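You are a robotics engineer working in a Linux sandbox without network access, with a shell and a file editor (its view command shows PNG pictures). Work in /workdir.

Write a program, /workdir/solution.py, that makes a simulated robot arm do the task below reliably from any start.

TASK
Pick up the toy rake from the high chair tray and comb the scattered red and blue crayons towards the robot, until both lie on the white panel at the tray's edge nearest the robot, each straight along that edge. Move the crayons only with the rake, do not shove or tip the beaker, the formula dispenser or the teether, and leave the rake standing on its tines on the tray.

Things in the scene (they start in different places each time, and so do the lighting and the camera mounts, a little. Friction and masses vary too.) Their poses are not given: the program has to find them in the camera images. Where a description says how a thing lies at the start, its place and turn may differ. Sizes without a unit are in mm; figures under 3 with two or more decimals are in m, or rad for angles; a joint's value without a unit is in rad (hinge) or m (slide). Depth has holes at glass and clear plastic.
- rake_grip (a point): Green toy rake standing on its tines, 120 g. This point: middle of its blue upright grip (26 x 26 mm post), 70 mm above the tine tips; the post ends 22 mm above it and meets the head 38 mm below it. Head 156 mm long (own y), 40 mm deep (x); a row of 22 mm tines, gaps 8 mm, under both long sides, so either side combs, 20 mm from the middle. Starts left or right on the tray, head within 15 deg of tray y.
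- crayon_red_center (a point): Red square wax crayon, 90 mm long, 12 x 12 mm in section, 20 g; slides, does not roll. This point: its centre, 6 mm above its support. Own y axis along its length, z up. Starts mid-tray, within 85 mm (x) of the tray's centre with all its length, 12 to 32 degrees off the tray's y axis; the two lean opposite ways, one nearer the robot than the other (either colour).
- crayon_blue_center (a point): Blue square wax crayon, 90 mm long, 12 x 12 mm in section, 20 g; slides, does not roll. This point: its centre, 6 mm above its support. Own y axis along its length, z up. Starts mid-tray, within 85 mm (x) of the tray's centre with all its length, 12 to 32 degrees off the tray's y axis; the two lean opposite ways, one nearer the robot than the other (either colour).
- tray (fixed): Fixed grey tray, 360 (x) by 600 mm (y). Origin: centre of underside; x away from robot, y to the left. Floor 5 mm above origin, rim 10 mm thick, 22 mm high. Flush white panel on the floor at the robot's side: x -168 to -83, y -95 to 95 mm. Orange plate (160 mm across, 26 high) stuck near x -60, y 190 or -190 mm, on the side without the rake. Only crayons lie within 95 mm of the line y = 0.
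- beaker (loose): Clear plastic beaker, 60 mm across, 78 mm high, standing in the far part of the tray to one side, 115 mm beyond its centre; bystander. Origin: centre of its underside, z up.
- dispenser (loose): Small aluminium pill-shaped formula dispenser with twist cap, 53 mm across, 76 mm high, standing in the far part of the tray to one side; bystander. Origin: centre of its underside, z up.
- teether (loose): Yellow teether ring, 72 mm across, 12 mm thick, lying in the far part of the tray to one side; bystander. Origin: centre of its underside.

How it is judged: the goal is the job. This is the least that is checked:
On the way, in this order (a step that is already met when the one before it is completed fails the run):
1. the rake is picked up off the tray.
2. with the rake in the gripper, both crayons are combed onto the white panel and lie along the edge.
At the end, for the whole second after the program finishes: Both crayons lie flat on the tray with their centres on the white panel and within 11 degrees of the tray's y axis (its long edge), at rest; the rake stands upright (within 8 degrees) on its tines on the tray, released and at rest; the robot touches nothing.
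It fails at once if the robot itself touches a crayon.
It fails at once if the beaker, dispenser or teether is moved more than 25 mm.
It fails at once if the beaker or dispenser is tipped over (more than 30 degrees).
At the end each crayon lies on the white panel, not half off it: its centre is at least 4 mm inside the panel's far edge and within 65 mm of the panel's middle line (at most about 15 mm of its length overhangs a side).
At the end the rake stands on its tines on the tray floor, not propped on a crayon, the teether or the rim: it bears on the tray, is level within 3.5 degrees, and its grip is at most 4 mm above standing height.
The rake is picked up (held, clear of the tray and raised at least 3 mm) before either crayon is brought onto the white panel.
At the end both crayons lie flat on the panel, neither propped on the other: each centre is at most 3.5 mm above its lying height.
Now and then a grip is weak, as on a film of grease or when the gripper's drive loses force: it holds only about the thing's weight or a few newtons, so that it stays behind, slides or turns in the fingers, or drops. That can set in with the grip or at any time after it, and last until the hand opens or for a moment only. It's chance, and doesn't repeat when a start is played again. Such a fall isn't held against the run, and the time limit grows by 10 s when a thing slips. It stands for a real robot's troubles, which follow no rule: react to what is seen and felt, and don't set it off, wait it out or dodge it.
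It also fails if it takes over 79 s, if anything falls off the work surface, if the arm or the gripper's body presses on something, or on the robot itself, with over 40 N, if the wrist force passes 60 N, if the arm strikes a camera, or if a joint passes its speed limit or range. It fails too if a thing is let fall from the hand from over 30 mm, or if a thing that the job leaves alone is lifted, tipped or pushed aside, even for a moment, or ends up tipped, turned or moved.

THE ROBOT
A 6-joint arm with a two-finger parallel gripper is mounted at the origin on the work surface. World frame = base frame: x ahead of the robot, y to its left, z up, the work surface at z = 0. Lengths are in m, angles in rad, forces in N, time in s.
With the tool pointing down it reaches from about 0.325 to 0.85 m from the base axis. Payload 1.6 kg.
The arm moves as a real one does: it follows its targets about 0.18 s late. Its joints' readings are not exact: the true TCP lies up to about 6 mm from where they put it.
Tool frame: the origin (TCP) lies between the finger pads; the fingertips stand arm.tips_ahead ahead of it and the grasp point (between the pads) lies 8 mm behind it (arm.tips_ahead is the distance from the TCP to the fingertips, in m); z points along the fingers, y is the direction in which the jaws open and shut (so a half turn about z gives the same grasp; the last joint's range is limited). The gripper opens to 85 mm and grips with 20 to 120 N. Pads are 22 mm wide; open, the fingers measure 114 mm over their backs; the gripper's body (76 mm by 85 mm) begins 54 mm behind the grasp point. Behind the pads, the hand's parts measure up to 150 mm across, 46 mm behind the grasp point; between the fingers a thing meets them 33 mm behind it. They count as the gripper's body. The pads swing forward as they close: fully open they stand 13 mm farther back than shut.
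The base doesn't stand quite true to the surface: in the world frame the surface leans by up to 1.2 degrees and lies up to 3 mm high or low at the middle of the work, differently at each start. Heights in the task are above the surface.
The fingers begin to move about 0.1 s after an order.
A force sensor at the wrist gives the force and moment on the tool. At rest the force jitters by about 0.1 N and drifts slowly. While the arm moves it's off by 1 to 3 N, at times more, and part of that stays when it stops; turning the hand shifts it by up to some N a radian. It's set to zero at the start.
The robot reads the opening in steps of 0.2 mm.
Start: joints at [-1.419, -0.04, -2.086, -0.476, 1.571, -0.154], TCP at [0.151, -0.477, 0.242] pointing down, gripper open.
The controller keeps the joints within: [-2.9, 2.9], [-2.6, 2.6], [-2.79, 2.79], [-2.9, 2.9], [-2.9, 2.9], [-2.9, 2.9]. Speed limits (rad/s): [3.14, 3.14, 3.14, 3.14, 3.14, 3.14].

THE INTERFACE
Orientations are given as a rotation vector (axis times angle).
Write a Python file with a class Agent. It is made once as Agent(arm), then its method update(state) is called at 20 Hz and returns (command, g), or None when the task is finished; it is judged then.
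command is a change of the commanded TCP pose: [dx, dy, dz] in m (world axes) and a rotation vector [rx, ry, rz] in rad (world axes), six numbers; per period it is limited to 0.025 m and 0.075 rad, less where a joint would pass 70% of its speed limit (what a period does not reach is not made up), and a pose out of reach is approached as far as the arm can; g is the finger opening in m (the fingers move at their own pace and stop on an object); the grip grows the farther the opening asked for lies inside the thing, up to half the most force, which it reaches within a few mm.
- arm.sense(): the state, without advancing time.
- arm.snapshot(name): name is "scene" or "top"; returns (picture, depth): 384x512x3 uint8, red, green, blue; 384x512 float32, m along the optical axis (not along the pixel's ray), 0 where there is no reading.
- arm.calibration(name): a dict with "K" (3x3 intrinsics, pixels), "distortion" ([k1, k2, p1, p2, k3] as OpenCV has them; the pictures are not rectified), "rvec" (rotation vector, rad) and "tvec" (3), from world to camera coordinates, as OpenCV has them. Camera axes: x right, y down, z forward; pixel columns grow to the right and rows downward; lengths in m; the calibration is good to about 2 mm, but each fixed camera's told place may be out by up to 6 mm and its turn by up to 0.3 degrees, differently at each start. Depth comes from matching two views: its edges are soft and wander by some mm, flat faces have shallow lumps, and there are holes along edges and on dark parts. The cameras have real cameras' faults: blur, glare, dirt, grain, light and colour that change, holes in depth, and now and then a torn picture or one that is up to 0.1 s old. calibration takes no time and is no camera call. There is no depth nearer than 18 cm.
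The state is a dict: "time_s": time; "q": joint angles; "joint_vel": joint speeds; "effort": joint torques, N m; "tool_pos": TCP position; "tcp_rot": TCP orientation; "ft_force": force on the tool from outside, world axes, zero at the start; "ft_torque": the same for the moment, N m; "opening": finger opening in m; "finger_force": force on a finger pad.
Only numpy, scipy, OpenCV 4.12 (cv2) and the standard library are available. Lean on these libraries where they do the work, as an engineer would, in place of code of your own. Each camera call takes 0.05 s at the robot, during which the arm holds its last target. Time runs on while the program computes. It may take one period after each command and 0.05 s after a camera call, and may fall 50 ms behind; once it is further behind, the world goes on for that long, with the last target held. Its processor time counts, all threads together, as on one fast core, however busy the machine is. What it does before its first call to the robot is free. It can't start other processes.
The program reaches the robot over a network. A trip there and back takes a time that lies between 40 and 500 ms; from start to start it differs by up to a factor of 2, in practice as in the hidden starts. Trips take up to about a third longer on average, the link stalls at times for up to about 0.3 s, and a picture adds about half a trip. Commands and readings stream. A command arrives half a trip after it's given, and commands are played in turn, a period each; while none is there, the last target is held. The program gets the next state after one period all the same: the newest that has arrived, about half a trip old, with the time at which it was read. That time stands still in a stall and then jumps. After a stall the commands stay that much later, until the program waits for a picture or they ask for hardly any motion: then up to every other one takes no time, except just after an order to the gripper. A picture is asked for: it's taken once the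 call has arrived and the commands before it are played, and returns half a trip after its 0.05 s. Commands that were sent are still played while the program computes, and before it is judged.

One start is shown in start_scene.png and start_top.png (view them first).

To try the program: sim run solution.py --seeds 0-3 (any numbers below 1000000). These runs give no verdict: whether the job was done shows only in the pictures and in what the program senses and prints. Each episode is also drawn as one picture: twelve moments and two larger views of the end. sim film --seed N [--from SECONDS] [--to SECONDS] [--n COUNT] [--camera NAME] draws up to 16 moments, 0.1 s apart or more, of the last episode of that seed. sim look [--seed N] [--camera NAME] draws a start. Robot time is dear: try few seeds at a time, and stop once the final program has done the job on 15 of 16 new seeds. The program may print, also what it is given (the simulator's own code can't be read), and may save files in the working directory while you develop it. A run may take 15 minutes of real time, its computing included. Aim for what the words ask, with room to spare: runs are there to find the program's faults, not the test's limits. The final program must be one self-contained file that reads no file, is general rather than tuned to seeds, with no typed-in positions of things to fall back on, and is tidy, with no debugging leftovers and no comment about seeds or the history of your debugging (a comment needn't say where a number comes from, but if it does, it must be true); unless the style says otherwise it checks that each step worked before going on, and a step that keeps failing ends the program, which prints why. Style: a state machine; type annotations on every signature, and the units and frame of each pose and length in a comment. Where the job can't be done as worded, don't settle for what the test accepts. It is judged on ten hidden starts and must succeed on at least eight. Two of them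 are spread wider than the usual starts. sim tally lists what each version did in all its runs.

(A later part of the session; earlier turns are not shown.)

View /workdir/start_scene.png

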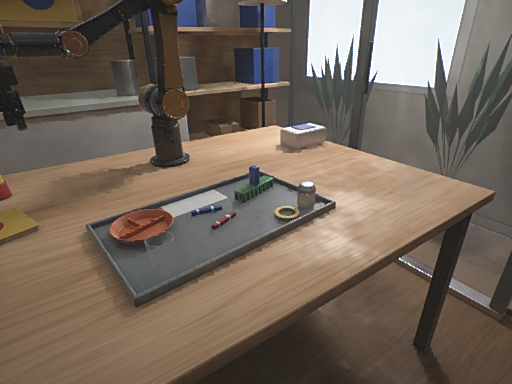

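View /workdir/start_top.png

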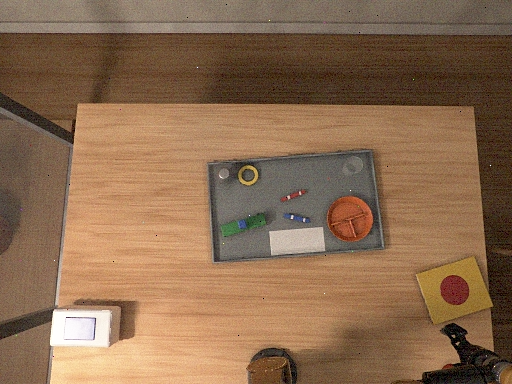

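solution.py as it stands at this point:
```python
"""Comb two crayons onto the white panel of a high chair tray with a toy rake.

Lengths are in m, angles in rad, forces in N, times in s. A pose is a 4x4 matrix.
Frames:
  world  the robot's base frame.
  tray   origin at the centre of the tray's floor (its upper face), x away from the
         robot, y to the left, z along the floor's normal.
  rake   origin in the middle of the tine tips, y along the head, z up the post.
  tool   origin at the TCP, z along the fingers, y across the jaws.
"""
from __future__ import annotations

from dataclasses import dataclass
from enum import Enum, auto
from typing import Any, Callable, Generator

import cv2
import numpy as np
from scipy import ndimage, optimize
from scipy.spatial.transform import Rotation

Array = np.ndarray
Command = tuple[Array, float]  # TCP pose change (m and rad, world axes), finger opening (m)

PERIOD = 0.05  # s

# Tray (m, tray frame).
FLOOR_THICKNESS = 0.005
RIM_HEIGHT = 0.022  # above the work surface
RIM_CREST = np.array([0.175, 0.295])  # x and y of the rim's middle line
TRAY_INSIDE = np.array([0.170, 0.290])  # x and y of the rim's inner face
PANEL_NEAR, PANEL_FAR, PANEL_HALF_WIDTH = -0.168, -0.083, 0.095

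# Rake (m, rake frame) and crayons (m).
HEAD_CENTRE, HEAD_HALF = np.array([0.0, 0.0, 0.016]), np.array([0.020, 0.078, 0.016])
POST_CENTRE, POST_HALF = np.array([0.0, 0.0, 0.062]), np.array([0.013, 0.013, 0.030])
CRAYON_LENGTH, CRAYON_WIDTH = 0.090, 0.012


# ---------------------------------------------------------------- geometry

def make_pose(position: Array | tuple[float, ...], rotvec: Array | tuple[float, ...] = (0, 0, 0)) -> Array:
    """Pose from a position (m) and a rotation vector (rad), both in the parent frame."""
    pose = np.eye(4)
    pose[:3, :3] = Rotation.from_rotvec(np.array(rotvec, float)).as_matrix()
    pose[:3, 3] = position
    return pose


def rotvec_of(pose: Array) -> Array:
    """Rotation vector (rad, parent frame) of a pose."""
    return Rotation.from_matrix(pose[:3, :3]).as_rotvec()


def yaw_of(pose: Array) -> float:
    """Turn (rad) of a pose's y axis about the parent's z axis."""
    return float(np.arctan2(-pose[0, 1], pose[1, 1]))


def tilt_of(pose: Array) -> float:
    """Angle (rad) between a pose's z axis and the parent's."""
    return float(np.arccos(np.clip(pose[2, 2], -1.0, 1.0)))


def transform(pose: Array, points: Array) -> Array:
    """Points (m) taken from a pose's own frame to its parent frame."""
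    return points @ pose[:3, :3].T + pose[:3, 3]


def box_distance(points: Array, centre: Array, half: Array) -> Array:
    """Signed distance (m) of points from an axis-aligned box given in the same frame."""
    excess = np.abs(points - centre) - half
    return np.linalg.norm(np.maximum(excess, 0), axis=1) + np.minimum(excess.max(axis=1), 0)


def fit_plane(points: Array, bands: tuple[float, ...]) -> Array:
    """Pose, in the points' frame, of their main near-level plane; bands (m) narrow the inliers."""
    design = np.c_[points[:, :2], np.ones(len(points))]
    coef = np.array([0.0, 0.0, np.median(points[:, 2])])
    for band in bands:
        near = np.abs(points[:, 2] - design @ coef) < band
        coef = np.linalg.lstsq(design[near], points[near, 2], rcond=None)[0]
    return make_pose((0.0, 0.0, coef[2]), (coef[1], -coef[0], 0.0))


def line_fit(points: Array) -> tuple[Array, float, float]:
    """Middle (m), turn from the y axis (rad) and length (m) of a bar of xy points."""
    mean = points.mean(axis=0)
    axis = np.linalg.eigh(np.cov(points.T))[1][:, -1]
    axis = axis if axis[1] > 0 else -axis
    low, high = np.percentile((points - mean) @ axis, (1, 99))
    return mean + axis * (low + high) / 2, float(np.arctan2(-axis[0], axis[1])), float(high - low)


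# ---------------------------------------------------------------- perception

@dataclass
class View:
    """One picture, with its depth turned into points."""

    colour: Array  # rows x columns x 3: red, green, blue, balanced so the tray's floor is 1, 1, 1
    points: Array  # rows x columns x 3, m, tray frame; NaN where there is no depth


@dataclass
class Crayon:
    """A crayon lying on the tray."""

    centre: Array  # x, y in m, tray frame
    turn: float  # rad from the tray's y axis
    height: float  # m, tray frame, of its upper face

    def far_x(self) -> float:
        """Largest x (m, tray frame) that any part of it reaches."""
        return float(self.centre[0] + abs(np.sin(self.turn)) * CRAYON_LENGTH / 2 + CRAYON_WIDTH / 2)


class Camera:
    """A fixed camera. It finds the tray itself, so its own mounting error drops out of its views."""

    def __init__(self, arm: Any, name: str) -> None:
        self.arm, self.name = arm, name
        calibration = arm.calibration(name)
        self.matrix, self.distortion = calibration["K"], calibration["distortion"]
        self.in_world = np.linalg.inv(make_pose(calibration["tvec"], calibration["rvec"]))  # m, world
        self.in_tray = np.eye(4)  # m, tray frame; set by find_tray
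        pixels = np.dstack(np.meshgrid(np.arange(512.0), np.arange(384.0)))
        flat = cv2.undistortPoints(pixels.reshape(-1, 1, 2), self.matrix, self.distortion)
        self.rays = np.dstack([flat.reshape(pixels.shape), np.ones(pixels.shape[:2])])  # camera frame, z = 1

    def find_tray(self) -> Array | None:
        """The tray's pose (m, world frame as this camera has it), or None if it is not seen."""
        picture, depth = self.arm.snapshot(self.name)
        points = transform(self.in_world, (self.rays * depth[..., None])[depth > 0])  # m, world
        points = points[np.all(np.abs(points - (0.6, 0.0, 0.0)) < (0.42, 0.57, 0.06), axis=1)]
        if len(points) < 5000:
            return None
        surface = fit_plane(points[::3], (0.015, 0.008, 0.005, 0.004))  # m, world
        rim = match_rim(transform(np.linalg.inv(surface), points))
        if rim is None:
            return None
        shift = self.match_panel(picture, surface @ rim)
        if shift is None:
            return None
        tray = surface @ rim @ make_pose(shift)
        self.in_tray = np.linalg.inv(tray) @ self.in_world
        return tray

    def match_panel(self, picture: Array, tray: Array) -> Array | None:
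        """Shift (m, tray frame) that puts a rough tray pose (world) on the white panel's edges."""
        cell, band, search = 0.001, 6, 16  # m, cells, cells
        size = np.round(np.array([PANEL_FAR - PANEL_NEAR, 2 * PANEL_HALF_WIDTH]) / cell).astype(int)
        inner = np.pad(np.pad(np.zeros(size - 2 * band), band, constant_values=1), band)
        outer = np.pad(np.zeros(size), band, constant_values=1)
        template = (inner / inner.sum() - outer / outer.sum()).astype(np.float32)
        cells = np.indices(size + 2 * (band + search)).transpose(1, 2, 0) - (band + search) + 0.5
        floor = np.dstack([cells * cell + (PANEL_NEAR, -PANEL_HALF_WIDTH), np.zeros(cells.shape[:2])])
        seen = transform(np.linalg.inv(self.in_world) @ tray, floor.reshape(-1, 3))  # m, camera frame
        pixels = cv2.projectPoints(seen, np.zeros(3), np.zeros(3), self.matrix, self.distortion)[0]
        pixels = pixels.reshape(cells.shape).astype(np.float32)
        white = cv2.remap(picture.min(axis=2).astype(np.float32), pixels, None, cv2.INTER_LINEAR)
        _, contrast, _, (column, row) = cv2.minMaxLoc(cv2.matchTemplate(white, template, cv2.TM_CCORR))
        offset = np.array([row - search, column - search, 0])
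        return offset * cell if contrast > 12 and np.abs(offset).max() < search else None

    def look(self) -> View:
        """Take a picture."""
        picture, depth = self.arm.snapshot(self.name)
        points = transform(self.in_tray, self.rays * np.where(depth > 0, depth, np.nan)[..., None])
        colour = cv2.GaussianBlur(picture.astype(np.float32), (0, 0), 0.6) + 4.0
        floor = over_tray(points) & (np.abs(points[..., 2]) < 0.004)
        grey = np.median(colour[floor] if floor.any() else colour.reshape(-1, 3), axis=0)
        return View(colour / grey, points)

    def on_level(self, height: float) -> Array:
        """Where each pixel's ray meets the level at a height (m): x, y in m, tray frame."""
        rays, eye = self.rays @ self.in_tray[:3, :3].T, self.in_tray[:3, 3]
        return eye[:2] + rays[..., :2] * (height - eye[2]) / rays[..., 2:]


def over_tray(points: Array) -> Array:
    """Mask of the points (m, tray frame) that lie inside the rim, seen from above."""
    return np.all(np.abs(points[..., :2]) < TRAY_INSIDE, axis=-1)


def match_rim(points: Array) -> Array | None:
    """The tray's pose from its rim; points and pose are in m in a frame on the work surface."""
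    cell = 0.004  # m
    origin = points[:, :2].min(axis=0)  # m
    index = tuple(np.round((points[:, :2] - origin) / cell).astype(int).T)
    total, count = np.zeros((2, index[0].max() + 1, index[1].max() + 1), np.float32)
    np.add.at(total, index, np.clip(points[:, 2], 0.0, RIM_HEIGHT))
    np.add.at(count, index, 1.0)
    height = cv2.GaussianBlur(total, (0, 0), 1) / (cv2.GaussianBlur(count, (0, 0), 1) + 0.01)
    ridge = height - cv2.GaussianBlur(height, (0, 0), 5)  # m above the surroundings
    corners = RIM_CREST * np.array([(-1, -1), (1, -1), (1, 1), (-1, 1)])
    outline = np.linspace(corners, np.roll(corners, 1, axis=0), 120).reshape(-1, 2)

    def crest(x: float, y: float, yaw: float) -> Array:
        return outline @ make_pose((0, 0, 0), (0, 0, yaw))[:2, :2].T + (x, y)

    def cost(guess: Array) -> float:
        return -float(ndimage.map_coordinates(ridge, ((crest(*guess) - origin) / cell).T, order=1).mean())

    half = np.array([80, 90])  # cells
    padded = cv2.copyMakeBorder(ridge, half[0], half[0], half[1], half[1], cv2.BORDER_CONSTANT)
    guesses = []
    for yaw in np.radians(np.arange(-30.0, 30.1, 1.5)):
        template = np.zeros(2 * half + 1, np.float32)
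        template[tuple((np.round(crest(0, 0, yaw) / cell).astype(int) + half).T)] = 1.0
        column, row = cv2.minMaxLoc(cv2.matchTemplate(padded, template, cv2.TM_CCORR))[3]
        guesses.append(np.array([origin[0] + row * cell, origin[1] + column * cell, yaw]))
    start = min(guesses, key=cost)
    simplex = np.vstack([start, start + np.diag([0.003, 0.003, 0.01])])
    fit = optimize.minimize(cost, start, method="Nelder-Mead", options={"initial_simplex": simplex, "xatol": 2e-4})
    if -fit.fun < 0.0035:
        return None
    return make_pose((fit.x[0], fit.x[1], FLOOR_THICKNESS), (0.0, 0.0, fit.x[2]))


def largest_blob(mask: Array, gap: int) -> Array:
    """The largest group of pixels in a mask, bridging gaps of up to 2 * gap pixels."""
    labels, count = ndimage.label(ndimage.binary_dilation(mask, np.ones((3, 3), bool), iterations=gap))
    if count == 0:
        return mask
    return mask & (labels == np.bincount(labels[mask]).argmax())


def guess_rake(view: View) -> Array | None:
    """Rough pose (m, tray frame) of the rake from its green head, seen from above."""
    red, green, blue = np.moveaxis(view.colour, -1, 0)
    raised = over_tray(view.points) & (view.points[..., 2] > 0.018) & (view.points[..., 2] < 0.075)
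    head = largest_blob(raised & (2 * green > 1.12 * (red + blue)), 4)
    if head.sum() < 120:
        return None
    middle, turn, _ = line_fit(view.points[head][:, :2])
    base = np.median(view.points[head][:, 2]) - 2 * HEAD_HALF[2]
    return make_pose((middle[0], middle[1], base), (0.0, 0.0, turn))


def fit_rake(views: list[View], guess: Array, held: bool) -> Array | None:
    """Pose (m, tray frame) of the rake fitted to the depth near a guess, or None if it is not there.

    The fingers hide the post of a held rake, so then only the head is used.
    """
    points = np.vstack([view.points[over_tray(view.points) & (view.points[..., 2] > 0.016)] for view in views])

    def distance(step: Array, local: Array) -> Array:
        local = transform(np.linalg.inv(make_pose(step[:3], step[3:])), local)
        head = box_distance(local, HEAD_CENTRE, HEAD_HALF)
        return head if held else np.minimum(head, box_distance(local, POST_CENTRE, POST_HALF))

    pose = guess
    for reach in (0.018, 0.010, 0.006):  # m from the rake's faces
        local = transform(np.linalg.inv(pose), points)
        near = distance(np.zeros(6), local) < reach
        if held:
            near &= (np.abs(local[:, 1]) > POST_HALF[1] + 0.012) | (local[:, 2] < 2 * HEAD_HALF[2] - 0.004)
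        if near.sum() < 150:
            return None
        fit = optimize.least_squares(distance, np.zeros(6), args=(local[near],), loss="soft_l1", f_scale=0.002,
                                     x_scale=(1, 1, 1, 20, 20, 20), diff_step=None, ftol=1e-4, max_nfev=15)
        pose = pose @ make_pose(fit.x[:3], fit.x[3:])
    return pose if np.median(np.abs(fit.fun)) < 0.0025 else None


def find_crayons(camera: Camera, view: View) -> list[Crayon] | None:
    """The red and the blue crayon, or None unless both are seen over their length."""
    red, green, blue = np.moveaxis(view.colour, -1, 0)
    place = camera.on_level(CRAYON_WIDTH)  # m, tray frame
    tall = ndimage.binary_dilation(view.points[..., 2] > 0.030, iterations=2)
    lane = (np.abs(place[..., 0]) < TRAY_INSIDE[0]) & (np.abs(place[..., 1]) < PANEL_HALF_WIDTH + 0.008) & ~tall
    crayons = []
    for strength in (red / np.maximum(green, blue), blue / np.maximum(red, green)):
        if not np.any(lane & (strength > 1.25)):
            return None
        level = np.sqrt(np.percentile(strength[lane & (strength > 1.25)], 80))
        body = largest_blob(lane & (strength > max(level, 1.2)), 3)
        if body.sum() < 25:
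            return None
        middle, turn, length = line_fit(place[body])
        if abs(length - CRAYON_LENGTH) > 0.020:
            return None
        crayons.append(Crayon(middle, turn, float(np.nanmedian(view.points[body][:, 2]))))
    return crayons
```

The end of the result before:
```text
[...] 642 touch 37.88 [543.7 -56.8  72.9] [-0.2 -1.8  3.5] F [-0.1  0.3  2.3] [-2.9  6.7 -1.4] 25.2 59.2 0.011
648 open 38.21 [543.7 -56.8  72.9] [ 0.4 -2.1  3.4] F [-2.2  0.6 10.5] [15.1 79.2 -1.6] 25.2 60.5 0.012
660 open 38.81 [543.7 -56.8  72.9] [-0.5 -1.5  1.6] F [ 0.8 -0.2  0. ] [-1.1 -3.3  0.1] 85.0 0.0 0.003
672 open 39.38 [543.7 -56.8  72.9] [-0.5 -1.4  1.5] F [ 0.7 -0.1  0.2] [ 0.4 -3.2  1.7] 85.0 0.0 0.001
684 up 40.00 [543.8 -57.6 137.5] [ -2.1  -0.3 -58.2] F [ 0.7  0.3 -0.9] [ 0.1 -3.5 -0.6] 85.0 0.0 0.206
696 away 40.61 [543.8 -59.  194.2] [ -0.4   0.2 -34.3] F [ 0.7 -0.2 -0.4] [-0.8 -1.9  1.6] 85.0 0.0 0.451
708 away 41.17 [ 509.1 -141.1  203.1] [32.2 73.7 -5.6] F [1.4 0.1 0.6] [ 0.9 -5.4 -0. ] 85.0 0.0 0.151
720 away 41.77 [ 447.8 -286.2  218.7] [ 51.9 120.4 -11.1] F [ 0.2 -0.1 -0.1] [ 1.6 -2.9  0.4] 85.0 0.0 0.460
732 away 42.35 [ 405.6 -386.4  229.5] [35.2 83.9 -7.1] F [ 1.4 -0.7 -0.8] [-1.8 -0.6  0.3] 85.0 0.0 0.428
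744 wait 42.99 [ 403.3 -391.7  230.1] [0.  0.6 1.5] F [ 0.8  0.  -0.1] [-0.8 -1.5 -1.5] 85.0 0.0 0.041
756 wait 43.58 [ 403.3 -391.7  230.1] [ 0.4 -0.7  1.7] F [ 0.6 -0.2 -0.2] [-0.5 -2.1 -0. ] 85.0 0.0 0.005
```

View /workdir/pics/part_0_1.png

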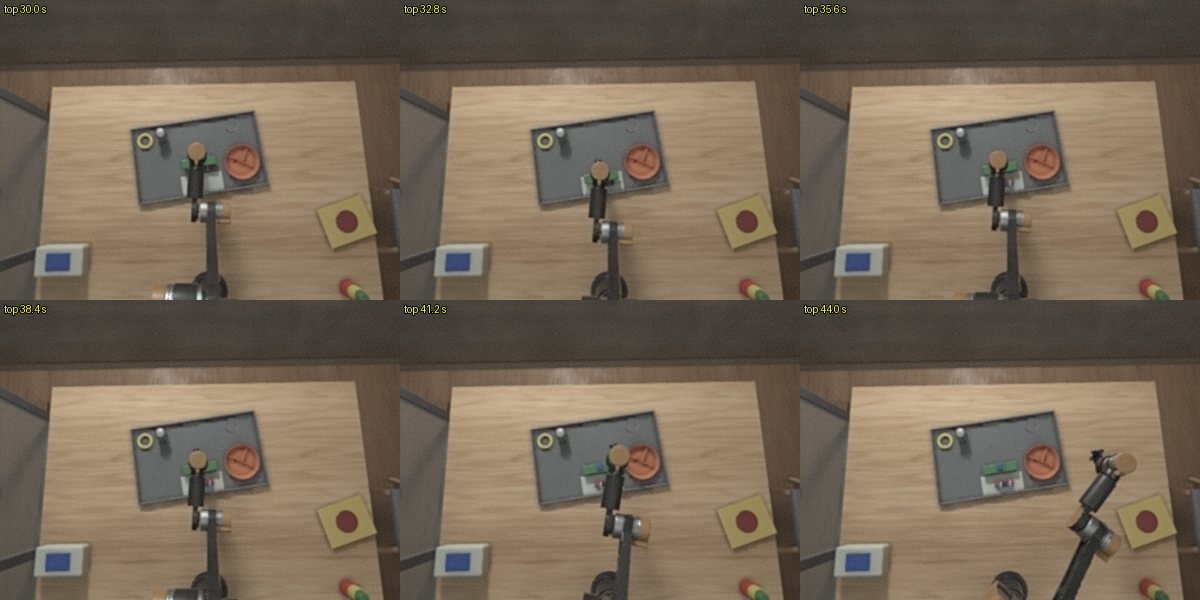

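```bash
cd /workdir; rm data/probe*; python3 - <<'E'
s=open('part1.py').read()
s=s.replace("from typing import Any, Callable, Generator","from typing import Any, Callable, Generator, NoReturn")
s=s.replace('''CRAYON_LENGTH, CRAYON_WIDTH = 0.090, 0.012
''','''CRAYON_LENGTH, CRAYON_WIDTH = 0.090, 0.012
DEPTH_SAG = 0.0012  # the soft edges of the depth make the fitted rake this much too low

# The tool's pose in the rake frame (m). The jaws close along the combing direction,
# so the pads push the rake by their shape and not by friction.
GRASP = np.array([[0.0, -1.0, 0.0, 0.0], [-1.0, 0.0, 0.0, 0.0], [0.0, 0.0, -1.0, 0.063], [0.0, 0.0, 0.0, 1.0]])
OPEN, LOOSE, SHUT = 0.080, 0.042, 0.018  # m, finger openings; LOOSE still cages the post

# Places of the rake frame's origin (m, tray frame).
COMB_HEIGHT = 0.0035
CARRY_HEIGHT = 0.020  # clears the crayons, yet a rake that slides down stays between the fingers
HOVER_HEIGHT = 0.075  # the open fingers clear the post and everything else on the tray
LANE_ENTRY = np.array([-0.122, 0.135])  # x and |y| where the rake turns in over the panel
LANE_SHIFT = 0.012  # largest |y| while combing: the head stays inside the panel's width
CROSSING_CHECK_X = 0.040  # crayons shoved by a slipped rake up to here can still be combed back
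LANE_END_X = 0.140
STROKE_END_X = -TRAY_INSIDE[0] + 0.010 + 2 * CRAYON_WIDTH + HEAD_HALF[0]  # crayons 10 mm short of the rim
REST_X = -0.045
PARK = (-0.120, -0.280, 0.120)  # the arm is out of the top camera's view of the lane

TOUCH_FORCE, JAM_FORCE = 3.0, 10.0  # N
MAX_ROUNDS, MAX_REGRIPS = 4, 5
LAST_ROUND_START = 55.0  # s; a later round would not end in time
''')
# rake fit: let green points pull from farther away
s=s.replace('''    points = np.vstack([view.points[over_tray(view.points) & (view.points[..., 2] > 0.016)] for view in views])
''','''    raised = [over_tray(view.points) & (view.points[..., 2] > 0.016) for view in views]
    points = np.vstack([view.points[mask] for view, mask in zip(views, raised)])  # m, tray frame
    green = np.concatenate([is_green(view.colour[mask]) for view, mask in zip(views, raised)])
''')
s=s.replace('''    for reach in (0.018, 0.010, 0.006):  # m from the rake's faces
        local = transform(np.linalg.inv(pose), points)
        near = distance(np.zeros(6), local) < reach
''','''    for green_reach, reach in ((0.050, 0.008), (0.020, 0.008), (0.006, 0.006)):  # m from the rake's faces
        local = transform(np.linalg.inv(pose), points)
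        near = distance(np.zeros(6), local) < np.where(green, green_reach, reach)
''')
s=s.replace(" diff_step=None,","")
s=s.replace('''    return pose if np.median(np.abs(fit.fun)) < 0.0025 else None''','''    return make_pose((0.0, 0.0, DEPTH_SAG)) @ pose if np.median(np.abs(fit.fun)) < 0.0025 else None''')
s=s.replace('''def guess_rake(''','''def is_green(colour: Array) -> Array:
    """Mask of the balanced colours that could be the rake's head."""
    return 2 * colour[..., 1] > 1.12 * (colour[..., 0] + colour[..., 2])


def guess_rake(''')
s=s.replace('''    red, green, blue = np.moveaxis(view.colour, -1, 0)
    raised = over''','''    raised = over''').replace("(2 * green > 1.12 * (red + blue))","is_green(view.colour)")
s=s.replace('''+ CRAYON_WIDTH / 2)

''','''+ CRAYON_WIDTH / 2)

    def is_home(self) -> bool:
        """Whether it lies flat and straight, well inside the white panel."""
        return bool(self.centre[0] < PANEL_FAR - 0.012 and abs(self.centre[1]) < 0.058
                    and abs(self.turn) < np.radians(7) and self.height < CRAYON_WIDTH + 0.004)

''')
s+='''

# ---------------------------------------------------------------- motion

class Hand:
    """Streams TCP and finger commands. Each motion is a generator of one command a period."""

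    def __init__(self, state: dict[str, Any]) -> None:
        self.state = state
        self.target = self.pose()  # commanded TCP pose, m, world frame
        self.opening = OPEN  # commanded, m
        self.force_zero = self.state["ft_force"]  # N, world axes

    def pose(self) -> Array:
        """The measured TCP pose (m, world frame)."""
        return make_pose(self.state["tool_pos"], self.state["tcp_rot"])

    def force(self) -> Array:
        """Force on the tool (N, world axes) since the last tare."""
        return self.state["ft_force"] - self.force_zero

    def tare(self) -> None:
        """Take the present force as zero."""
        self.force_zero = self.state["ft_force"]

    def step(self, target: Array) -> Command:
        """The command that takes the TCP to a nearby pose (m, world frame)."""
        change = np.r_[target[:3, 3] - self.target[:3, 3], rotvec_of(target @ np.linalg.inv(self.target))]
        self.target = target
        return change, self.opening

    def hold(self, seconds: float) -> Generator[Command, None, None]:
        """Stay put."""
        for _ in range(round(seconds / PERIOD)):
            yield self.step(self.target)

    def move(self, goal: Array, speed: float, alarm: Callable[[], bool] | None = None,
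             swing: bool = False) -> Generator[Command, None, bool]:
        """Go to a TCP pose (m, world frame) at a mean speed (m/s); False if the alarm stopped it.

        The path is a straight line or, with swing, an arc about the robot's base.
        """
        start = self.target
        turn = rotvec_of(goal @ np.linalg.inv(start))  # rad, world axes
        ends = np.array([start[:3, 3], goal[:3, 3]])  # m, world frame
        radius, bearing = np.hypot(ends[:, 0], ends[:, 1]), np.arctan2(ends[:, 1], ends[:, 0])
        length = np.linalg.norm(ends[1] - ends[0])
        if swing:
            length = np.linalg.norm([np.ptp(radius), radius.max() * np.ptp(bearing), np.ptp(ends[:, 2])])
        count = int(np.ceil(max(length / speed, np.linalg.norm(turn) / 0.5, 0.3) / PERIOD))
        for phase in np.arange(1, count + 1) / count:
            if alarm is not None and alarm():
                return False
            share = phase * phase * (3 - 2 * phase)
            weights = np.array([1 - share, share])
            target = make_pose((0, 0, 0), turn * share) @ start
            target[:3, 3] = weights @ ends
            if swing:
                angle = weights @ bearing
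                target[:2, 3] = (weights @ radius) * np.array([np.cos(angle), np.sin(angle)])
            yield self.step(target)
        return True

    def settle(self) -> Generator[Command, None, bool]:
        """After a move, wait until the arm has come to rest at its target; False if it does not."""
        for _ in range(round(2.0 / PERIOD)):
            near = np.linalg.norm(self.state["tool_pos"] - self.target[:3, 3]) < 0.008
            if near and np.abs(self.state["joint_vel"]).max() < 0.012:
                return True
            yield self.step(self.target)
        return False

    def set_fingers(self, opening: float) -> Generator[Command, None, None]:
        """Ease the fingers to an opening (m), and wait until they are there or bear on something."""
        for self.opening in np.linspace(self.state["opening"], opening, 10):
            yield self.step(self.target)
        for _ in range(round(1.5 / PERIOD)):
            gripping = opening == SHUT and self.state["finger_force"] > 40.0
            if gripping or abs(self.state["opening"] - opening) < 0.003:
                return
            yield self.step(self.target)

    def touch_down(self, expected: float) -> Generator[Command, None, float | None]:
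        """Lower the hand until it bears on something, expected at a TCP height (m, world frame).

        Returns the TCP height (m, world frame) of the contact, or None if there was none. The
        target never leads the reading by much, which bounds the force whatever the link's delay.
        """
        for _ in range(round(8.0 / PERIOD)):
            height, reading = self.target[2, 3], self.state["tool_pos"][2]
            if self.force()[2] > TOUCH_FORCE:
                yield from self.hold(0.25)
                if self.force()[2] > TOUCH_FORCE:
                    return float(self.state["tool_pos"][2])
            elif height < expected - 0.007 and reading < height + 0.002:
                break
            else:
                waiting = reading - height > 0.007 or height < expected - 0.007
                speed = 0.0 if waiting else 0.020 if height > expected + 0.004 else 0.004  # m/s
                yield self.step(make_pose((0.0, 0.0, -speed * PERIOD)) @ self.target)
        return None


# ---------------------------------------------------------------- the job

class State(Enum):
    """The steps of the job; each has a method of the same name that returns the next one."""

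    FIND_TRAY = auto()
    SURVEY = auto()
    REACH = auto()
    GRIP = auto()
    LIFT = auto()
    CARRY = auto()
    LOWER = auto()
    COMB = auto()
    SET_DOWN = auto()
    REGRIP = auto()
    WITHDRAW = auto()
    DONE = auto()


Steps = Generator[Command, None, State]


class GiveUp(Exception):
    """A step keeps failing; the message says why."""


class Agent:
    """The state machine.

    One round is SURVEY, REACH, GRIP, LIFT, CARRY, LOWER, COMB, SET_DOWN, WITHDRAW, and the next
    SURVEY judges it. A rake that slips goes through REGRIP and back to GRIP.
    """

    def __init__(self, arm: Any) -> None:
        self.arm = arm
        self.top = Camera(arm, "top")
        self.cameras = [self.top, Camera(arm, "scene")]
        self.hand = Hand(arm.sense())
        self.tray = np.eye(4)  # m, world frame
        self.rake = np.eye(4)  # m, tray frame: where the rake is to be gripped
        self.offset = np.zeros(3)  # m, tray axes: where the held rake is, less where the TCP puts it
        self.stroke_start = np.zeros(2)  # x, y in m, tray frame
        self.combed = False
        self.grip_width = 0.0  # m
        self.rounds = self.regrips = self.regrips_this_round = 0
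        self.program = self.run()

    def update(self, state: dict[str, Any]) -> Command | None:
        """The next command, or None when the program has ended."""
        self.hand.state = state
        return next(self.program, None)

    def run(self) -> Generator[Command, None, None]:
        """Play the states in turn."""
        state = State.FIND_TRAY
        try:
            while state is not State.DONE:
                state = yield from getattr(self, state.name.lower())()
            self.report("done: both crayons lie straight on the panel and the rake stands on the tray")
        except GiveUp as reason:
            self.report(f"stopped in {state.name}: {reason}")

    def report(self, message: str) -> None:
        """Print a message with the time."""
        print(f"{self.hand.state['time_s']:5.1f} s  {message}")

    # ------------------------------------------------------------ helpers

    def tool_for(self, rake: Array) -> Array:
        """The TCP pose (m, world frame) that holds the rake at a pose (m, tray frame)."""
        return self.tray @ make_pose(-self.offset) @ rake @ GRASP

    def tool_at(self, x: float, y: float, z: float) -> Array:
        """The TCP pose (m, world frame) that holds the rake level and square at a place (m, tray frame)."""
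        return self.tool_for(make_pose((x, y, z)))

    def rake_in_hand(self) -> Array:
        """The pose (m, tray frame) that the rake has if it follows the commanded TCP."""
        return make_pose(self.offset) @ np.linalg.inv(self.tray) @ self.hand.target @ np.linalg.inv(GRASP)

    def look(self) -> list[View]:
        """A view from each camera, the top one first."""
        views = [camera.look() for camera in self.cameras]
        self.hand.state = self.arm.sense()
        return views

    def jammed(self) -> bool:
        """Whether the wrist feels more than the job needs."""
        return bool(np.linalg.norm(self.hand.force()) > JAM_FORCE)

    def grip_changed(self) -> bool:
        """Whether the fingers have lost their force or their place on the post."""
        state = self.hand.state
        return bool(abs(state["opening"] - self.grip_width) > 0.0015 or state["finger_force"] < 15.0)

    def alarm(self) -> bool:
        """Whether a move with the rake has to stop."""
        return self.jammed() or self.grip_changed()

    def move_rake(self, x: float, y: float, z: float, speed: float) -> Generator[Command, None, bool]:
        """Take the rake to a place (m, tray frame) at a mean speed (m/s); False if an alarm stopped it."""
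        return (yield from self.hand.move(self.tool_at(x, y, z), speed, self.alarm))

    def check_hold(self) -> Generator[Command, None, bool]:
        """Whether the rake is seen and felt to sit in the hand as gripped; refines the offset."""
        yield from self.hand.hold(0.35)
        expected = self.rake_in_hand()
        for _ in range(2):  # one bad picture is not a slip
            seen = fit_rake(self.look(), expected, held=True)
            if self.alarm():
                self.report(f"grip feels wrong: opening {self.hand.state['opening'] * 1000:.1f} mm, fingers "
                            f"{self.hand.state['finger_force']:.0f} N, wrist {np.linalg.norm(self.hand.force()):.0f} N")
                return False
            if seen is None:
                continue
            shift = seen[:3, 3] - expected[:3, 3]  # m, tray axes
            roll = rotvec_of(np.linalg.inv(expected) @ seen)[0]  # rad, about the jaws' axis
            if abs(shift[2]) < 0.0045 and abs(shift[1]) < 0.010 and abs(roll) < np.radians(2.5):
                self.offset[:2] += 0.7 * shift[:2]
                self.hand.tare()
                return True
        self.report("rake not seen in the hand" if seen is None else
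                    f"rake slipped: {np.round(shift * 1000)} mm, {np.degrees(roll):.0f} deg")
        return False

    def touch_floor(self, height: float) -> Generator[Command, None, float | None]:
        """Lower the rake from a height (m, tray frame) until it bears on something, and take the load off.

        Returns how far (m) above the expected floor that was, or None if nothing was felt.
        """
        expected = self.hand.target[2, 3] - height  # m, world frame
        contact = yield from self.hand.touch_down(expected)
        if contact is None:
            return None
        yield from self.hand.move(make_pose((0.0, 0.0, contact - self.hand.target[2, 3])) @ self.hand.target, 0.03)
        return contact - expected

    def aim_at(self, rake: Array) -> None:
        """Choose the grip on a rake seen at a pose (m, tray frame); a slight tilt or height is noise."""
        flat = tilt_of(rake) < np.radians(4) and rake[2, 3] < 0.003
        post = transform(rake, np.array([0.0, 0.0, 2 * HEAD_HALF[2]]))  # m, tray frame: the post's foot
        self.rake = make_pose((post[0], post[1], 0.0), (0.0, 0.0, yaw_of(rake))) if flat else rake
        self.offset[1:] = 0.0  # the jaws centre the rake only in x

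    # ------------------------------------------------------------ states

    def find_tray(self) -> Steps:
        """Register the cameras to the tray, and take the mean of what they say as its world pose."""
        found: dict[Camera, Array] = {}  # m, world frame
        for _ in range(4):
            for camera in self.cameras:
                if camera not in found and (tray := camera.find_tray()) is not None:
                    found[camera] = tray
            if len(found) == len(self.cameras):
                break
            yield from self.hand.hold(PERIOD)
        if self.top not in found:
            raise GiveUp("the top camera does not see the tray")
        self.cameras = [camera for camera in self.cameras if camera in found
                        and np.linalg.norm(found[camera][:3, 3] - found[self.top][:3, 3]) < 0.035]
        self.tray = make_pose(np.mean([found[camera][:3, 3] for camera in self.cameras], axis=0),
                              np.mean([rotvec_of(found[camera]) for camera in self.cameras], axis=0))
        return State.SURVEY

    def survey(self) -> Steps:
        """With the arm out of the way, find the rake and the crayons, and judge or plan."""
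        rake = crayons = None
        for _ in range(4):
            views = self.look()
            guess = guess_rake(views[0])
            rake = None if guess is None else fit_rake(views, guess, held=False)
            crayons = find_crayons(self.top, views[0])
            if rake is not None and crayons is not None:
                break
            yield from self.hand.hold(PERIOD)
        if rake is None or tilt_of(rake) > np.radians(35):
            raise GiveUp("no upright rake is seen on the tray")
        if crayons is None:
            raise GiveUp("the two crayons are not both seen in the middle of the tray")
        for name, crayon in zip(("red", "blue"), crayons):
            self.report(f"{name} crayon at {np.round(crayon.centre * 1000)} mm, {np.degrees(crayon.turn):.0f} deg")
        self.combed = all(crayon.is_home() for crayon in crayons)
        if self.combed and tilt_of(rake) < np.radians(4) and rake[2, 3] < 0.003:
            return State.DONE
        self.rounds += 1
        if self.rounds > MAX_ROUNDS or self.hand.state["time_s"] > LAST_ROUND_START:
            raise GiveUp("the job is not done, and no tries or no time are left")
        behind = max(crayon.far_x() for crayon in crayons) + HEAD_HALF[0] + 0.018  # m, tray frame
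        middle = np.mean([crayon.centre[1] for crayon in crayons])  # m, tray frame
        self.stroke_start = np.array([min(behind, LANE_END_X), np.clip(middle, -LANE_SHIFT, LANE_SHIFT)])
        self.regrips_this_round = 0
        self.aim_at(rake)
        return State.REACH

    def reach(self) -> Steps:
        """Bring the open fingers down around the post."""
        above = self.tool_for(self.rake @ make_pose((0.0, 0.0, HOVER_HEIGHT)))
        yield from self.hand.move(above, 0.28, swing=True)
        yield from self.hand.settle()
        self.hand.target = self.hand.pose()  # from here on, targets are in the terms of the readings
        if np.linalg.norm(self.hand.target[:3, 3] - above[:3, 3]) > 0.015:
            raise GiveUp("the arm does not get above the rake")
        self.hand.tare()
        if (yield from self.hand.move(self.tool_for(self.rake), 0.06, self.jammed)):
            yield from self.hand.hold(0.2)
            return State.GRIP
        self.report("the hand met something on its way down")
        return State.WITHDRAW

    def grip(self) -> Steps:
        """Close the fingers on the post."""
        yield from self.hand.set_fingers(SHUT)
        yield from self.hand.hold(0.2)
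        self.grip_width = self.hand.state["opening"]
        self.hand.tare()
        if abs(self.grip_width - 2 * POST_HALF[0]) > 0.004:
            self.report(f"the fingers closed to {self.grip_width * 1000:.0f} mm, which is not the post")
            return State.WITHDRAW
        return State.LIFT

    def lift(self) -> Steps:
        """Raise the rake to carrying height and see that it came along."""
        x, y = self.rake[:2, 3]  # m, tray frame
        raised = make_pose((x, y, CARRY_HEIGHT), (0.0, 0.0, yaw_of(self.rake)))
        yield from self.hand.move(self.tool_for(raised), 0.035, self.grip_changed)
        self.hand.force_zero = self.rest_force
        return State.CARRY if (yield from self.check_hold()) else State.REGRIP

    def carry(self) -> Steps:
        """Take the rake behind the crayons.

        It enters over the empty panel and crosses the crayons along x, so that if it slips it can
        only push them along the lane, from where they can still be combed.
        """
        x, y = self.rake_in_hand()[:2, 3]  # m, tray frame
        goal_x, lane_y = (REST_X, 0.0) if self.combed else self.stroke_start
        stops = [goal_x]  # x, m, tray frame
        if x < CROSSING_CHECK_X - 0.03 and goal_x > CROSSING_CHECK_X + 0.01:
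            stops.insert(0, CROSSING_CHECK_X)
        if abs(y) > PANEL_HALF_WIDTH / 2 and x < 0.0 and not self.combed:
            stops.insert(0, LANE_ENTRY[0])
            if abs(y) > LANE_ENTRY[1]:
                yield from self.move_rake(LANE_ENTRY[0], np.sign(y) * LANE_ENTRY[1], CARRY_HEIGHT, 0.09)
        for stop in stops:
            arrived = False
            while not arrived:
                arrived = yield from self.move_rake(stop, lane_y, CARRY_HEIGHT, 0.09)
                if not (yield from self.check_hold()):
                    if self.rake_in_hand()[0, 3] > 0.0:
                        self.stroke_start[0] = LANE_END_X  # the rake may have pushed the crayons on
                    return State.REGRIP
        return State.SET_DOWN if self.combed else State.LOWER

    def lower(self) -> Steps:
        """Feel for the floor behind the crayons, and hold the tines just above it."""
        error = yield from self.touch_floor(CARRY_HEIGHT)
        if error is None:
            self.report("no floor felt: the rake gives way in the fingers")
            return State.REGRIP
        if error > 0.007:
            self.report(f"the rake bears {error * 1000:.0f} mm above the floor")
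            self.stroke_start[0] = LANE_END_X
            return State.REGRIP
        self.offset[2] -= error
        yield from self.hand.move(self.tool_at(*self.stroke_start, COMB_HEIGHT), 0.02)
        for _ in range(round(1.5 / PERIOD)):
            if self.hand.force()[2] < TOUCH_FORCE:
                break
            yield from self.hand.hold(PERIOD)
        return State.COMB

    def comb(self) -> Steps:
        """Draw both crayons onto the panel; the row of tines straightens them on the way."""
        arrived = yield from self.move_rake(STROKE_END_X, 0.0, COMB_HEIGHT, 0.05)
        blocked = self.jammed()
        if blocked:
            self.report("the stroke met resistance")
            yield from self.hand.move(self.tool_at(*self.rake_in_hand()[:2, 3] + (0.025, 0.0), COMB_HEIGHT), 0.08)
            yield from self.hand.settle()
        held = yield from self.check_hold()
        if held and (arrived or blocked):
            return State.SET_DOWN
        x, y = self.rake_in_hand()[:2, 3]  # m, tray frame
        self.stroke_start = np.array([min(x + 0.015, LANE_END_X), np.clip(y, -LANE_SHIFT, LANE_SHIFT)])
        return State.COMB if held else State.REGRIP

    def set_down(self) -> Steps:
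        """Back away from the crayons over the swept floor, and stand the rake there."""
        x, y, z = self.rake_in_hand()[:3, 3]  # m, tray frame
        if not (yield from self.move_rake(max(x, REST_X), y, z, 0.07)):
            if not (yield from self.check_hold()):
                self.combed = True
                return State.REGRIP
        yield from self.hand.hold(0.2)
        if (yield from self.touch_floor(z)) is None:
            self.report("no floor felt, though the rake is past its level")
        return State.WITHDRAW

    def regrip(self) -> Steps:
        """Stand a slipped rake down, loosen the fingers around the post, and take a new grip."""
        self.regrips += 1
        self.regrips_this_round += 1
        seen = fit_rake(self.look(), self.rake_in_hand(), held=True)
        in_fingers = self.hand.state["opening"] > POST_HALF[0] * 2 - 0.004
        if seen is not None and in_fingers and seen[2, 3] > 0.004:
            yield from self.touch_floor(seen[2, 3])
        if seen is None or not in_fingers or self.regrips_this_round > 2:
            return State.WITHDRAW
        yield from self.hand.set_fingers(LOOSE)
        yield from self.hand.hold(0.2)
        seen = fit_rake(self.look(), make_pose((0.0, 0.0, -seen[2, 3])) @ seen, held=True)
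        if seen is None or tilt_of(seen) > np.radians(25):
            return State.WITHDRAW
        self.aim_at(seen)
        self.hand.tare()
        arrived = yield from self.hand.move(self.tool_for(self.rake), 0.03, self.jammed)
        yield from self.hand.hold(0.2)
        return State.GRIP if arrived else State.WITHDRAW

    def withdraw(self) -> Steps:
        """Let go, rise clear of the post, and park beside the tray."""
        yield from self.hand.set_fingers(OPEN)
        if self.hand.state["opening"] < LOOSE:
            raise GiveUp("the fingers do not open")
        x, y = self.rake_in_hand()[:2, 3]  # m, tray frame
        clear = make_pose((x, y, HOVER_HEIGHT + 0.015), (0.0, 0.0, yaw_of(self.rake_in_hand())))
        yield from self.hand.move(self.tool_for(clear), 0.10)
        yield from self.hand.move(self.tool_at(*PARK), 0.22, swing=True)
        yield from self.hand.hold(0.2)
        return State.SURVEY
'''
s=s.replace(", NoReturn","")
s=s.replace('''        self.grip_width = self.hand.state["opening"]
        self.hand.tare()
''','''        self.grip_width = self.hand.state["opening"]
''').replace('''        self.hand.force_zero = self.rest_force
''','')
s=s.replace("self.rounds = self.regrips = self.regrips_this_round = 0","self.rounds = self.regrips = 0").replace("        self.regrips += 1\n        self.regrips_this_round += 1\n","        self.regrips += 1\n").replace("self.regrips_this_round > 2","self.regrips > MAX_REGRIPS").replace("regrips_this_round","regrips")
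s=s.replace("MAX_ROUNDS, MAX_REGRIPS = 4, 5","MAX_ROUNDS, MAX_REGRIPS = 4, 2  # regrips within a round")
open('solution.py','w').write(s)
E
cat > wrap.py <<'E'
# development wrapper: logs states and pictures of solution.py
import sys,pickle,time,os
sys.path.insert(0,'/workdir')
import numpy as np, solution as S
from scipy.spatial.transform import Rotation
np.set_printoptions(precision=1,suppress=True,linewidth=170)
def desc(T): return None if T is None else np.r_[T[:3,3]*1e3,Rotation.from_matrix(T[:3,:3]).as_euler('xyz',degrees=True)]
_fit=S.fit_rake
def fit(v,g,held):
    r=_fit(v,g,held);print('      fit',desc(r),'guess',desc(g));return r
S.fit_rake=fit
class Arm:
    def __init__(s,a): s.a=a;s.pics=[];s.tag=''
    def __getattr__(s,n): return getattr(s.a,n)
    def snapshot(s,n):
        p,d=s.a.snapshot(n);s.pics.append((s.tag,n,p,(d*1e4).clip(0,65535).astype('u2')));return p,d
class Agent(S.Agent):
    def __init__(s,arm):
        s.log=[];super().__init__(Arm(arm))
        for st in S.State:
            n=st.name.lower()
            if hasattr(s,n): setattr(s,n,s.wrap(n,getattr(s,n)))
    def wrap(s,n,f):
        def g():
            s.arm.tag=n;print('%5.1f'%s.hand.state['time_s'],n,'off',s.offset*1e3);return (yield from f())
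        return g
    def inject(s,c): return c
    def update(s,st):
        c=super().update(st)
        s.log.append((s.arm.tag,st,s.hand.target.copy(),s.hand.opening))
        if c is None:
            name='/workdir/data/run_%d.pkl'%(time.time()*1000);print(name,desc(s.tray))
            pickle.dump(dict(log=s.log,pics=s.arm.pics[:70],tray=s.tray,cal={n:s.arm.calibration(n) for n in('top','scene')}),open(name,'wb'))
            return None
        return s.inject(c)
E
sim run wrap.py --seeds 1-4
```

```text
seed 1: ran (42.14 s, 0.17 s of it while the program computed)
  peaks (forces smoothed over 0.04 s; joint_speed as a share of its limit): {'wrist_N': 13.05, 'joint_speed': 0.26}
  printed:
      0.0 find_tray off [0. 0. 0.]
      0.0 survey off [0. 0. 0.]
          fit [-62.1 186.8  -0.1   0.2   0.2   1.4] guess [-64.2 186.4  -1.4   0.    0.    0.6]
      1.5 s  red crayon at [37. -8.] mm, 15 deg
      1.5 s  blue crayon at [-38.  -6.] mm, -17 deg
      1.5 reach off [0. 0. 0.]
      6.8 grip off [0. 0. 0.]
      7.9 lift off [0. 0. 0.]
          fit [-65.5 187.9  -0.1  -0.2   0.8   1.7] guess [-62.  186.7   1.5   0.    0.    1.4]
      9.1 s  grip feels wrong: opening 25.8 mm, fingers 12 N, wrist 1 N
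      9.1 regrip off [0. 0. 0.]
          fit [-65.3 187.7   0.4  -0.9   4.4   0.8] guess [-62.  186.7   1.5   0.    0.    1.4]
          fit [-64.  187.7   0.1   0.1   0.4   2.7] guess [-65.3 187.7   0.   -0.9   4.4   0.8]
     11.9 grip off [0. 0. 0.]
     12.8 lift off [0. 0. 0.]
          fit [-66.7 188.4  19.5   0.4   0.1   3.2] guess [-63.8 187.7  20.    0.    0.    2.7]
     14.5 carry off [-2.   0.5  0. ]
          fit [-120.8   -7.3   18.9   -0.2   -2.3   -0.5] guess [-122.    -7.2   20.    -0.     0.     0. ]
          fit [38.5 -5.2 19.1 -0.3  0.7 -0.3] guess [40.  -7.2 20.  -0.   0.   0. ]
          fit [92.5 -6.2 18.7 -0.   1.  -0.8] guess [92.6 -7.2 20.  -0.   0.   0. ]
     22.5 lower off [-2.4  2.4  0. ]
     25.7 comb off [-2.4  2.4 -1.3]
          fit [-115.7   -1.1    3.1    0.2    0.3    0.2] guess [-116.    -0.     3.5   -0.     0.     0. ]
     30.9 set_down off [-2.2  1.7 -1.3]
     34.2 withdraw off [-2.2  1.7 -1.3]
     37.5 survey off [-2.2  1.7 -1.3]
          fit [-43.1  -2.7  -0.5   0.5   0.7  -0.3] guess [-45.3  -1.3  -2.5   0.    0.   -0.2]
          fit [-43.3  -2.6   0.2   0.2   0.5  -0.7] guess [-44.9  -0.9  -1.9   0.    0.   -0.3]
          fit [-43.4  -2.7  -0.1  -0.    0.6  -1.3] guess [-45.   -2.2  -2.3   0.    0.    0.9]
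          fit [-43.   -2.6  -0.1   0.2   0.7  -0.5] guess [-44.7  -1.4  -2.5   0.    0.    0.4]
     40.7 s  stopped in SURVEY: the two crayons are not both seen in the middle of the tray
    /workdir/data/run_1799217583345.pkl [587.7  39.9   5.    0.3   0.9   7.7]
seed 2: ran (39.71 s, 0.14 s of it while the program computed)
  peaks (forces smoothed over 0.04 s; joint_speed as a share of its limit): {'wrist_N': 20.18, 'joint_speed': 0.29}
  printed:
      0.0 find_tray off [0. 0. 0.]
      0.0 survey off [0. 0. 0.]
          fit [-56.8 191.8   0.1  -0.1   0.9  -9.5] guess [-57.8 190.2  -1.5   0.    0.   -9.1]
      1.9 s  red crayon at [-39.  -3.] mm, 30 deg
      1.9 s  blue crayon at [43. -3.] mm, -25 deg
      1.9 reach off [0. 0. 0.]
      7.9 grip off [0. 0. 0.]
      9.1 lift off [0. 0. 0.]
          fit [-58.1 194.4  19.3  -0.7  -0.9  -7.7] guess [-56.2 191.8  20.    0.    0.   -9.5]
     11.1 carry off [-1.3  1.8  0. ]
          fit [-120.8   -5.4   20.    -0.8    0.3   -0.2] guess [-122.    -3.4   20.    -0.     0.    -0. ]
          fit [41.  -2.2 20.1  0.2 -1.  -0.8] guess [40.  -3.4 20.  -0.   0.  -0. ]
          fit [106.8  -1.9  20.4  -0.   -0.8  -0.6] guess [106.5  -3.4  20.   -0.    0.   -0. ]
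     20.4 lower off [0.4 2.3 0. ]
     24.3 comb off [ 0.4  2.3 -0.7]
          fit [-114.7   -1.2    3.7   -0.5   -4.7    1.4] guess [-116.    -0.     3.5   -0.     0.    -0. ]
     30.2 set_down off [ 1.3  1.4 -0.7]
     33.6 withdraw off [ 1.3  1.4 -0.7]
     37.1 survey off [ 1.3  1.4 -0.7]
          fit [-44.3  -2.    0.    0.    0.8  -0.6] guess [-45.2  -2.4  -2.2   0.    0.   -0.6]
     38.2 s  red crayon at [-154.   -0.] mm, -0 deg
     38.2 s  blue crayon at [-141.   -6.] mm, -1 deg
     38.2 s  done: both crayons lie straight on the panel and the rake stands on the tray
    /workdir/data/run_1799217560801.pkl [598.4  68.5   8.7   1.   -0.2  -7. ]
seed 3: ran (39.1 s, 0.23 s of it while the program computed)
  peaks (forces smoothed over 0.04 s; joint_speed as a share of its limit): {'wrist_N': 20.25, 'joint_speed': 0.28}
  printed:
      0.0 find_tray off [0. 0. 0.]
      0.0 survey off [0. 0. 0.]
          fit [-64.8 187.    0.8  -0.5   0.5   1.7] guess [-66.7 189.3  -0.9   0.    0.    2.3]
      2.1 s  red crayon at [43.  3.] mm, 18 deg
      2.1 s  blue crayon at [-40.   6.] mm, -31 deg
      2.1 reach off [0. 0. 0.]
      7.2 grip off [0. 0. 0.]
      8.3 lift off [0. 0. 0.]
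          fit [-65.7 189.5  20.6  -0.1  -1.4   1.2] guess [-64.6 187.4  20.    0.    0.    1.7]
     10.4 carry off [-0.8  1.5  0. ]
          fit [-120.8    3.5   20.1    0.5   -0.5   -0.8] guess [-122.     4.6   20.     0.     0.    -0. ]
          fit [40.1  5.6 21.2 -0.3  0.3 -1. ] guess [40.   4.6 20.   0.   0.  -0. ]
          fit [100.5   4.7  21.2  -0.3   1.2  -0.7] guess [100.8   4.6  20.    0.    0.   -0. ]
     19.5 lower off [-0.1  1.7  0. ]
     23.8 comb off [-0.1  1.7  0.5]
          fit [-115.1   -2.1    3.2    0.5   -2.9   -0.7] guess [-116.     0.     3.5    0.     0.    -0. ]
     29.6 set_down off [0.5 0.2 0.5]
     33.1 withdraw off [0.5 0.2 0.5]
     36.5 survey off [0.5 0.2 0.5]
          fit [-44.3  -2.2   0.3  -0.1   0.6  -0.6] guess [-46.1  -4.1  -1.7   0.    0.   -1.6]
     37.6 s  red crayon at [-140.   -1.] mm, -1 deg
     37.6 s  blue crayon at [-154.    1.] mm, -1 deg
     37.6 s  done: both crayons lie straight on the panel and the rake stands on the tray
    /workdir/data/run_1799217561464.pkl [622.  -94.2   3.7   0.1  -1.2   1.4]
seed 4: ran (39.3 s, 0.12 s of it while the program computed)
  peaks (forces smoothed over 0.04 s; joint_speed as a share of its limit): {'wrist_N': 17.05, 'joint_speed': 0.27}
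  printed:
      0.0 find_tray off [0. 0. 0.]
      0.0 survey off [0. 0. 0.]
          fit [-57.6 186.9   0.1   0.3   0.2  -0.9] guess [-58.  185.2  -1.    0.    0.   -0.5]
      2.0 s  red crayon at [-37.  13.] mm, 31 deg
      2.0 s  blue crayon at [47. -9.] mm, -18 deg
      2.0 reach off [0. 0. 0.]
      7.8 grip off [0. 0. 0.]
      8.9 lift off [0. 0. 0.]
          fit [-65.5 189.3  19.7  -0.4   1.5  -0.2] guess [-57.5 186.7  20.    0.    0.   -0.9]
     10.8 carry off [-5.6  1.8  0. ]
          fit [-122.    -0.2   20.5    0.     1.4    0.1] guess [-122.     1.8   20.    -0.     0.    -0. ]
          fit [40.3  4.1 19.9  0.2 -0.2  0.6] guess [40.   1.8 20.  -0.   0.  -0. ]
          fit [105.9   2.7  20.5   0.9  -1.    0.4] guess [105.4   1.8  20.   -0.    0.   -0. ]
     20.0 lower off [-5.   2.7  0. ]
     23.7 comb off [-5.   2.7 -0.7]
          fit [-116.7   -2.9    4.4   -0.3    2.1    0.2] guess [-116.     0.     3.5   -0.     0.    -0. ]
     29.5 set_down off [-5.5  0.7 -0.7]
     33.0 withdraw off [-5.5  0.7 -0.7]
     36.6 survey off [-5.5  0.7 -0.7]
          fit [-42.6  -3.5   0.2  -0.3  -0.2   0.2] guess [-44.7  -2.2  -1.2   0.    0.    0.5]
     37.8 s  red crayon at [-154.   12.] mm, -1 deg
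     37.8 s  blue crayon at [-140.  -14.] mm, -1 deg
     37.8 s  done: both crayons lie straight on the panel and the rake stands on the tray
    /workdir/data/run_1799217559747.pkl [633.1  -4.3   7.9  -0.3   0.8  -7.3]
seed 1 drawn, picture: /workdir/pics/film_12_1.png
seed 2 drawn, picture: /workdir/pics/film_12_2.png
seed 3 drawn, picture: /workdir/pics/film_12_3.png
seed 4 drawn, picture: /workdir/pics/film_12_4.png
4 run
```

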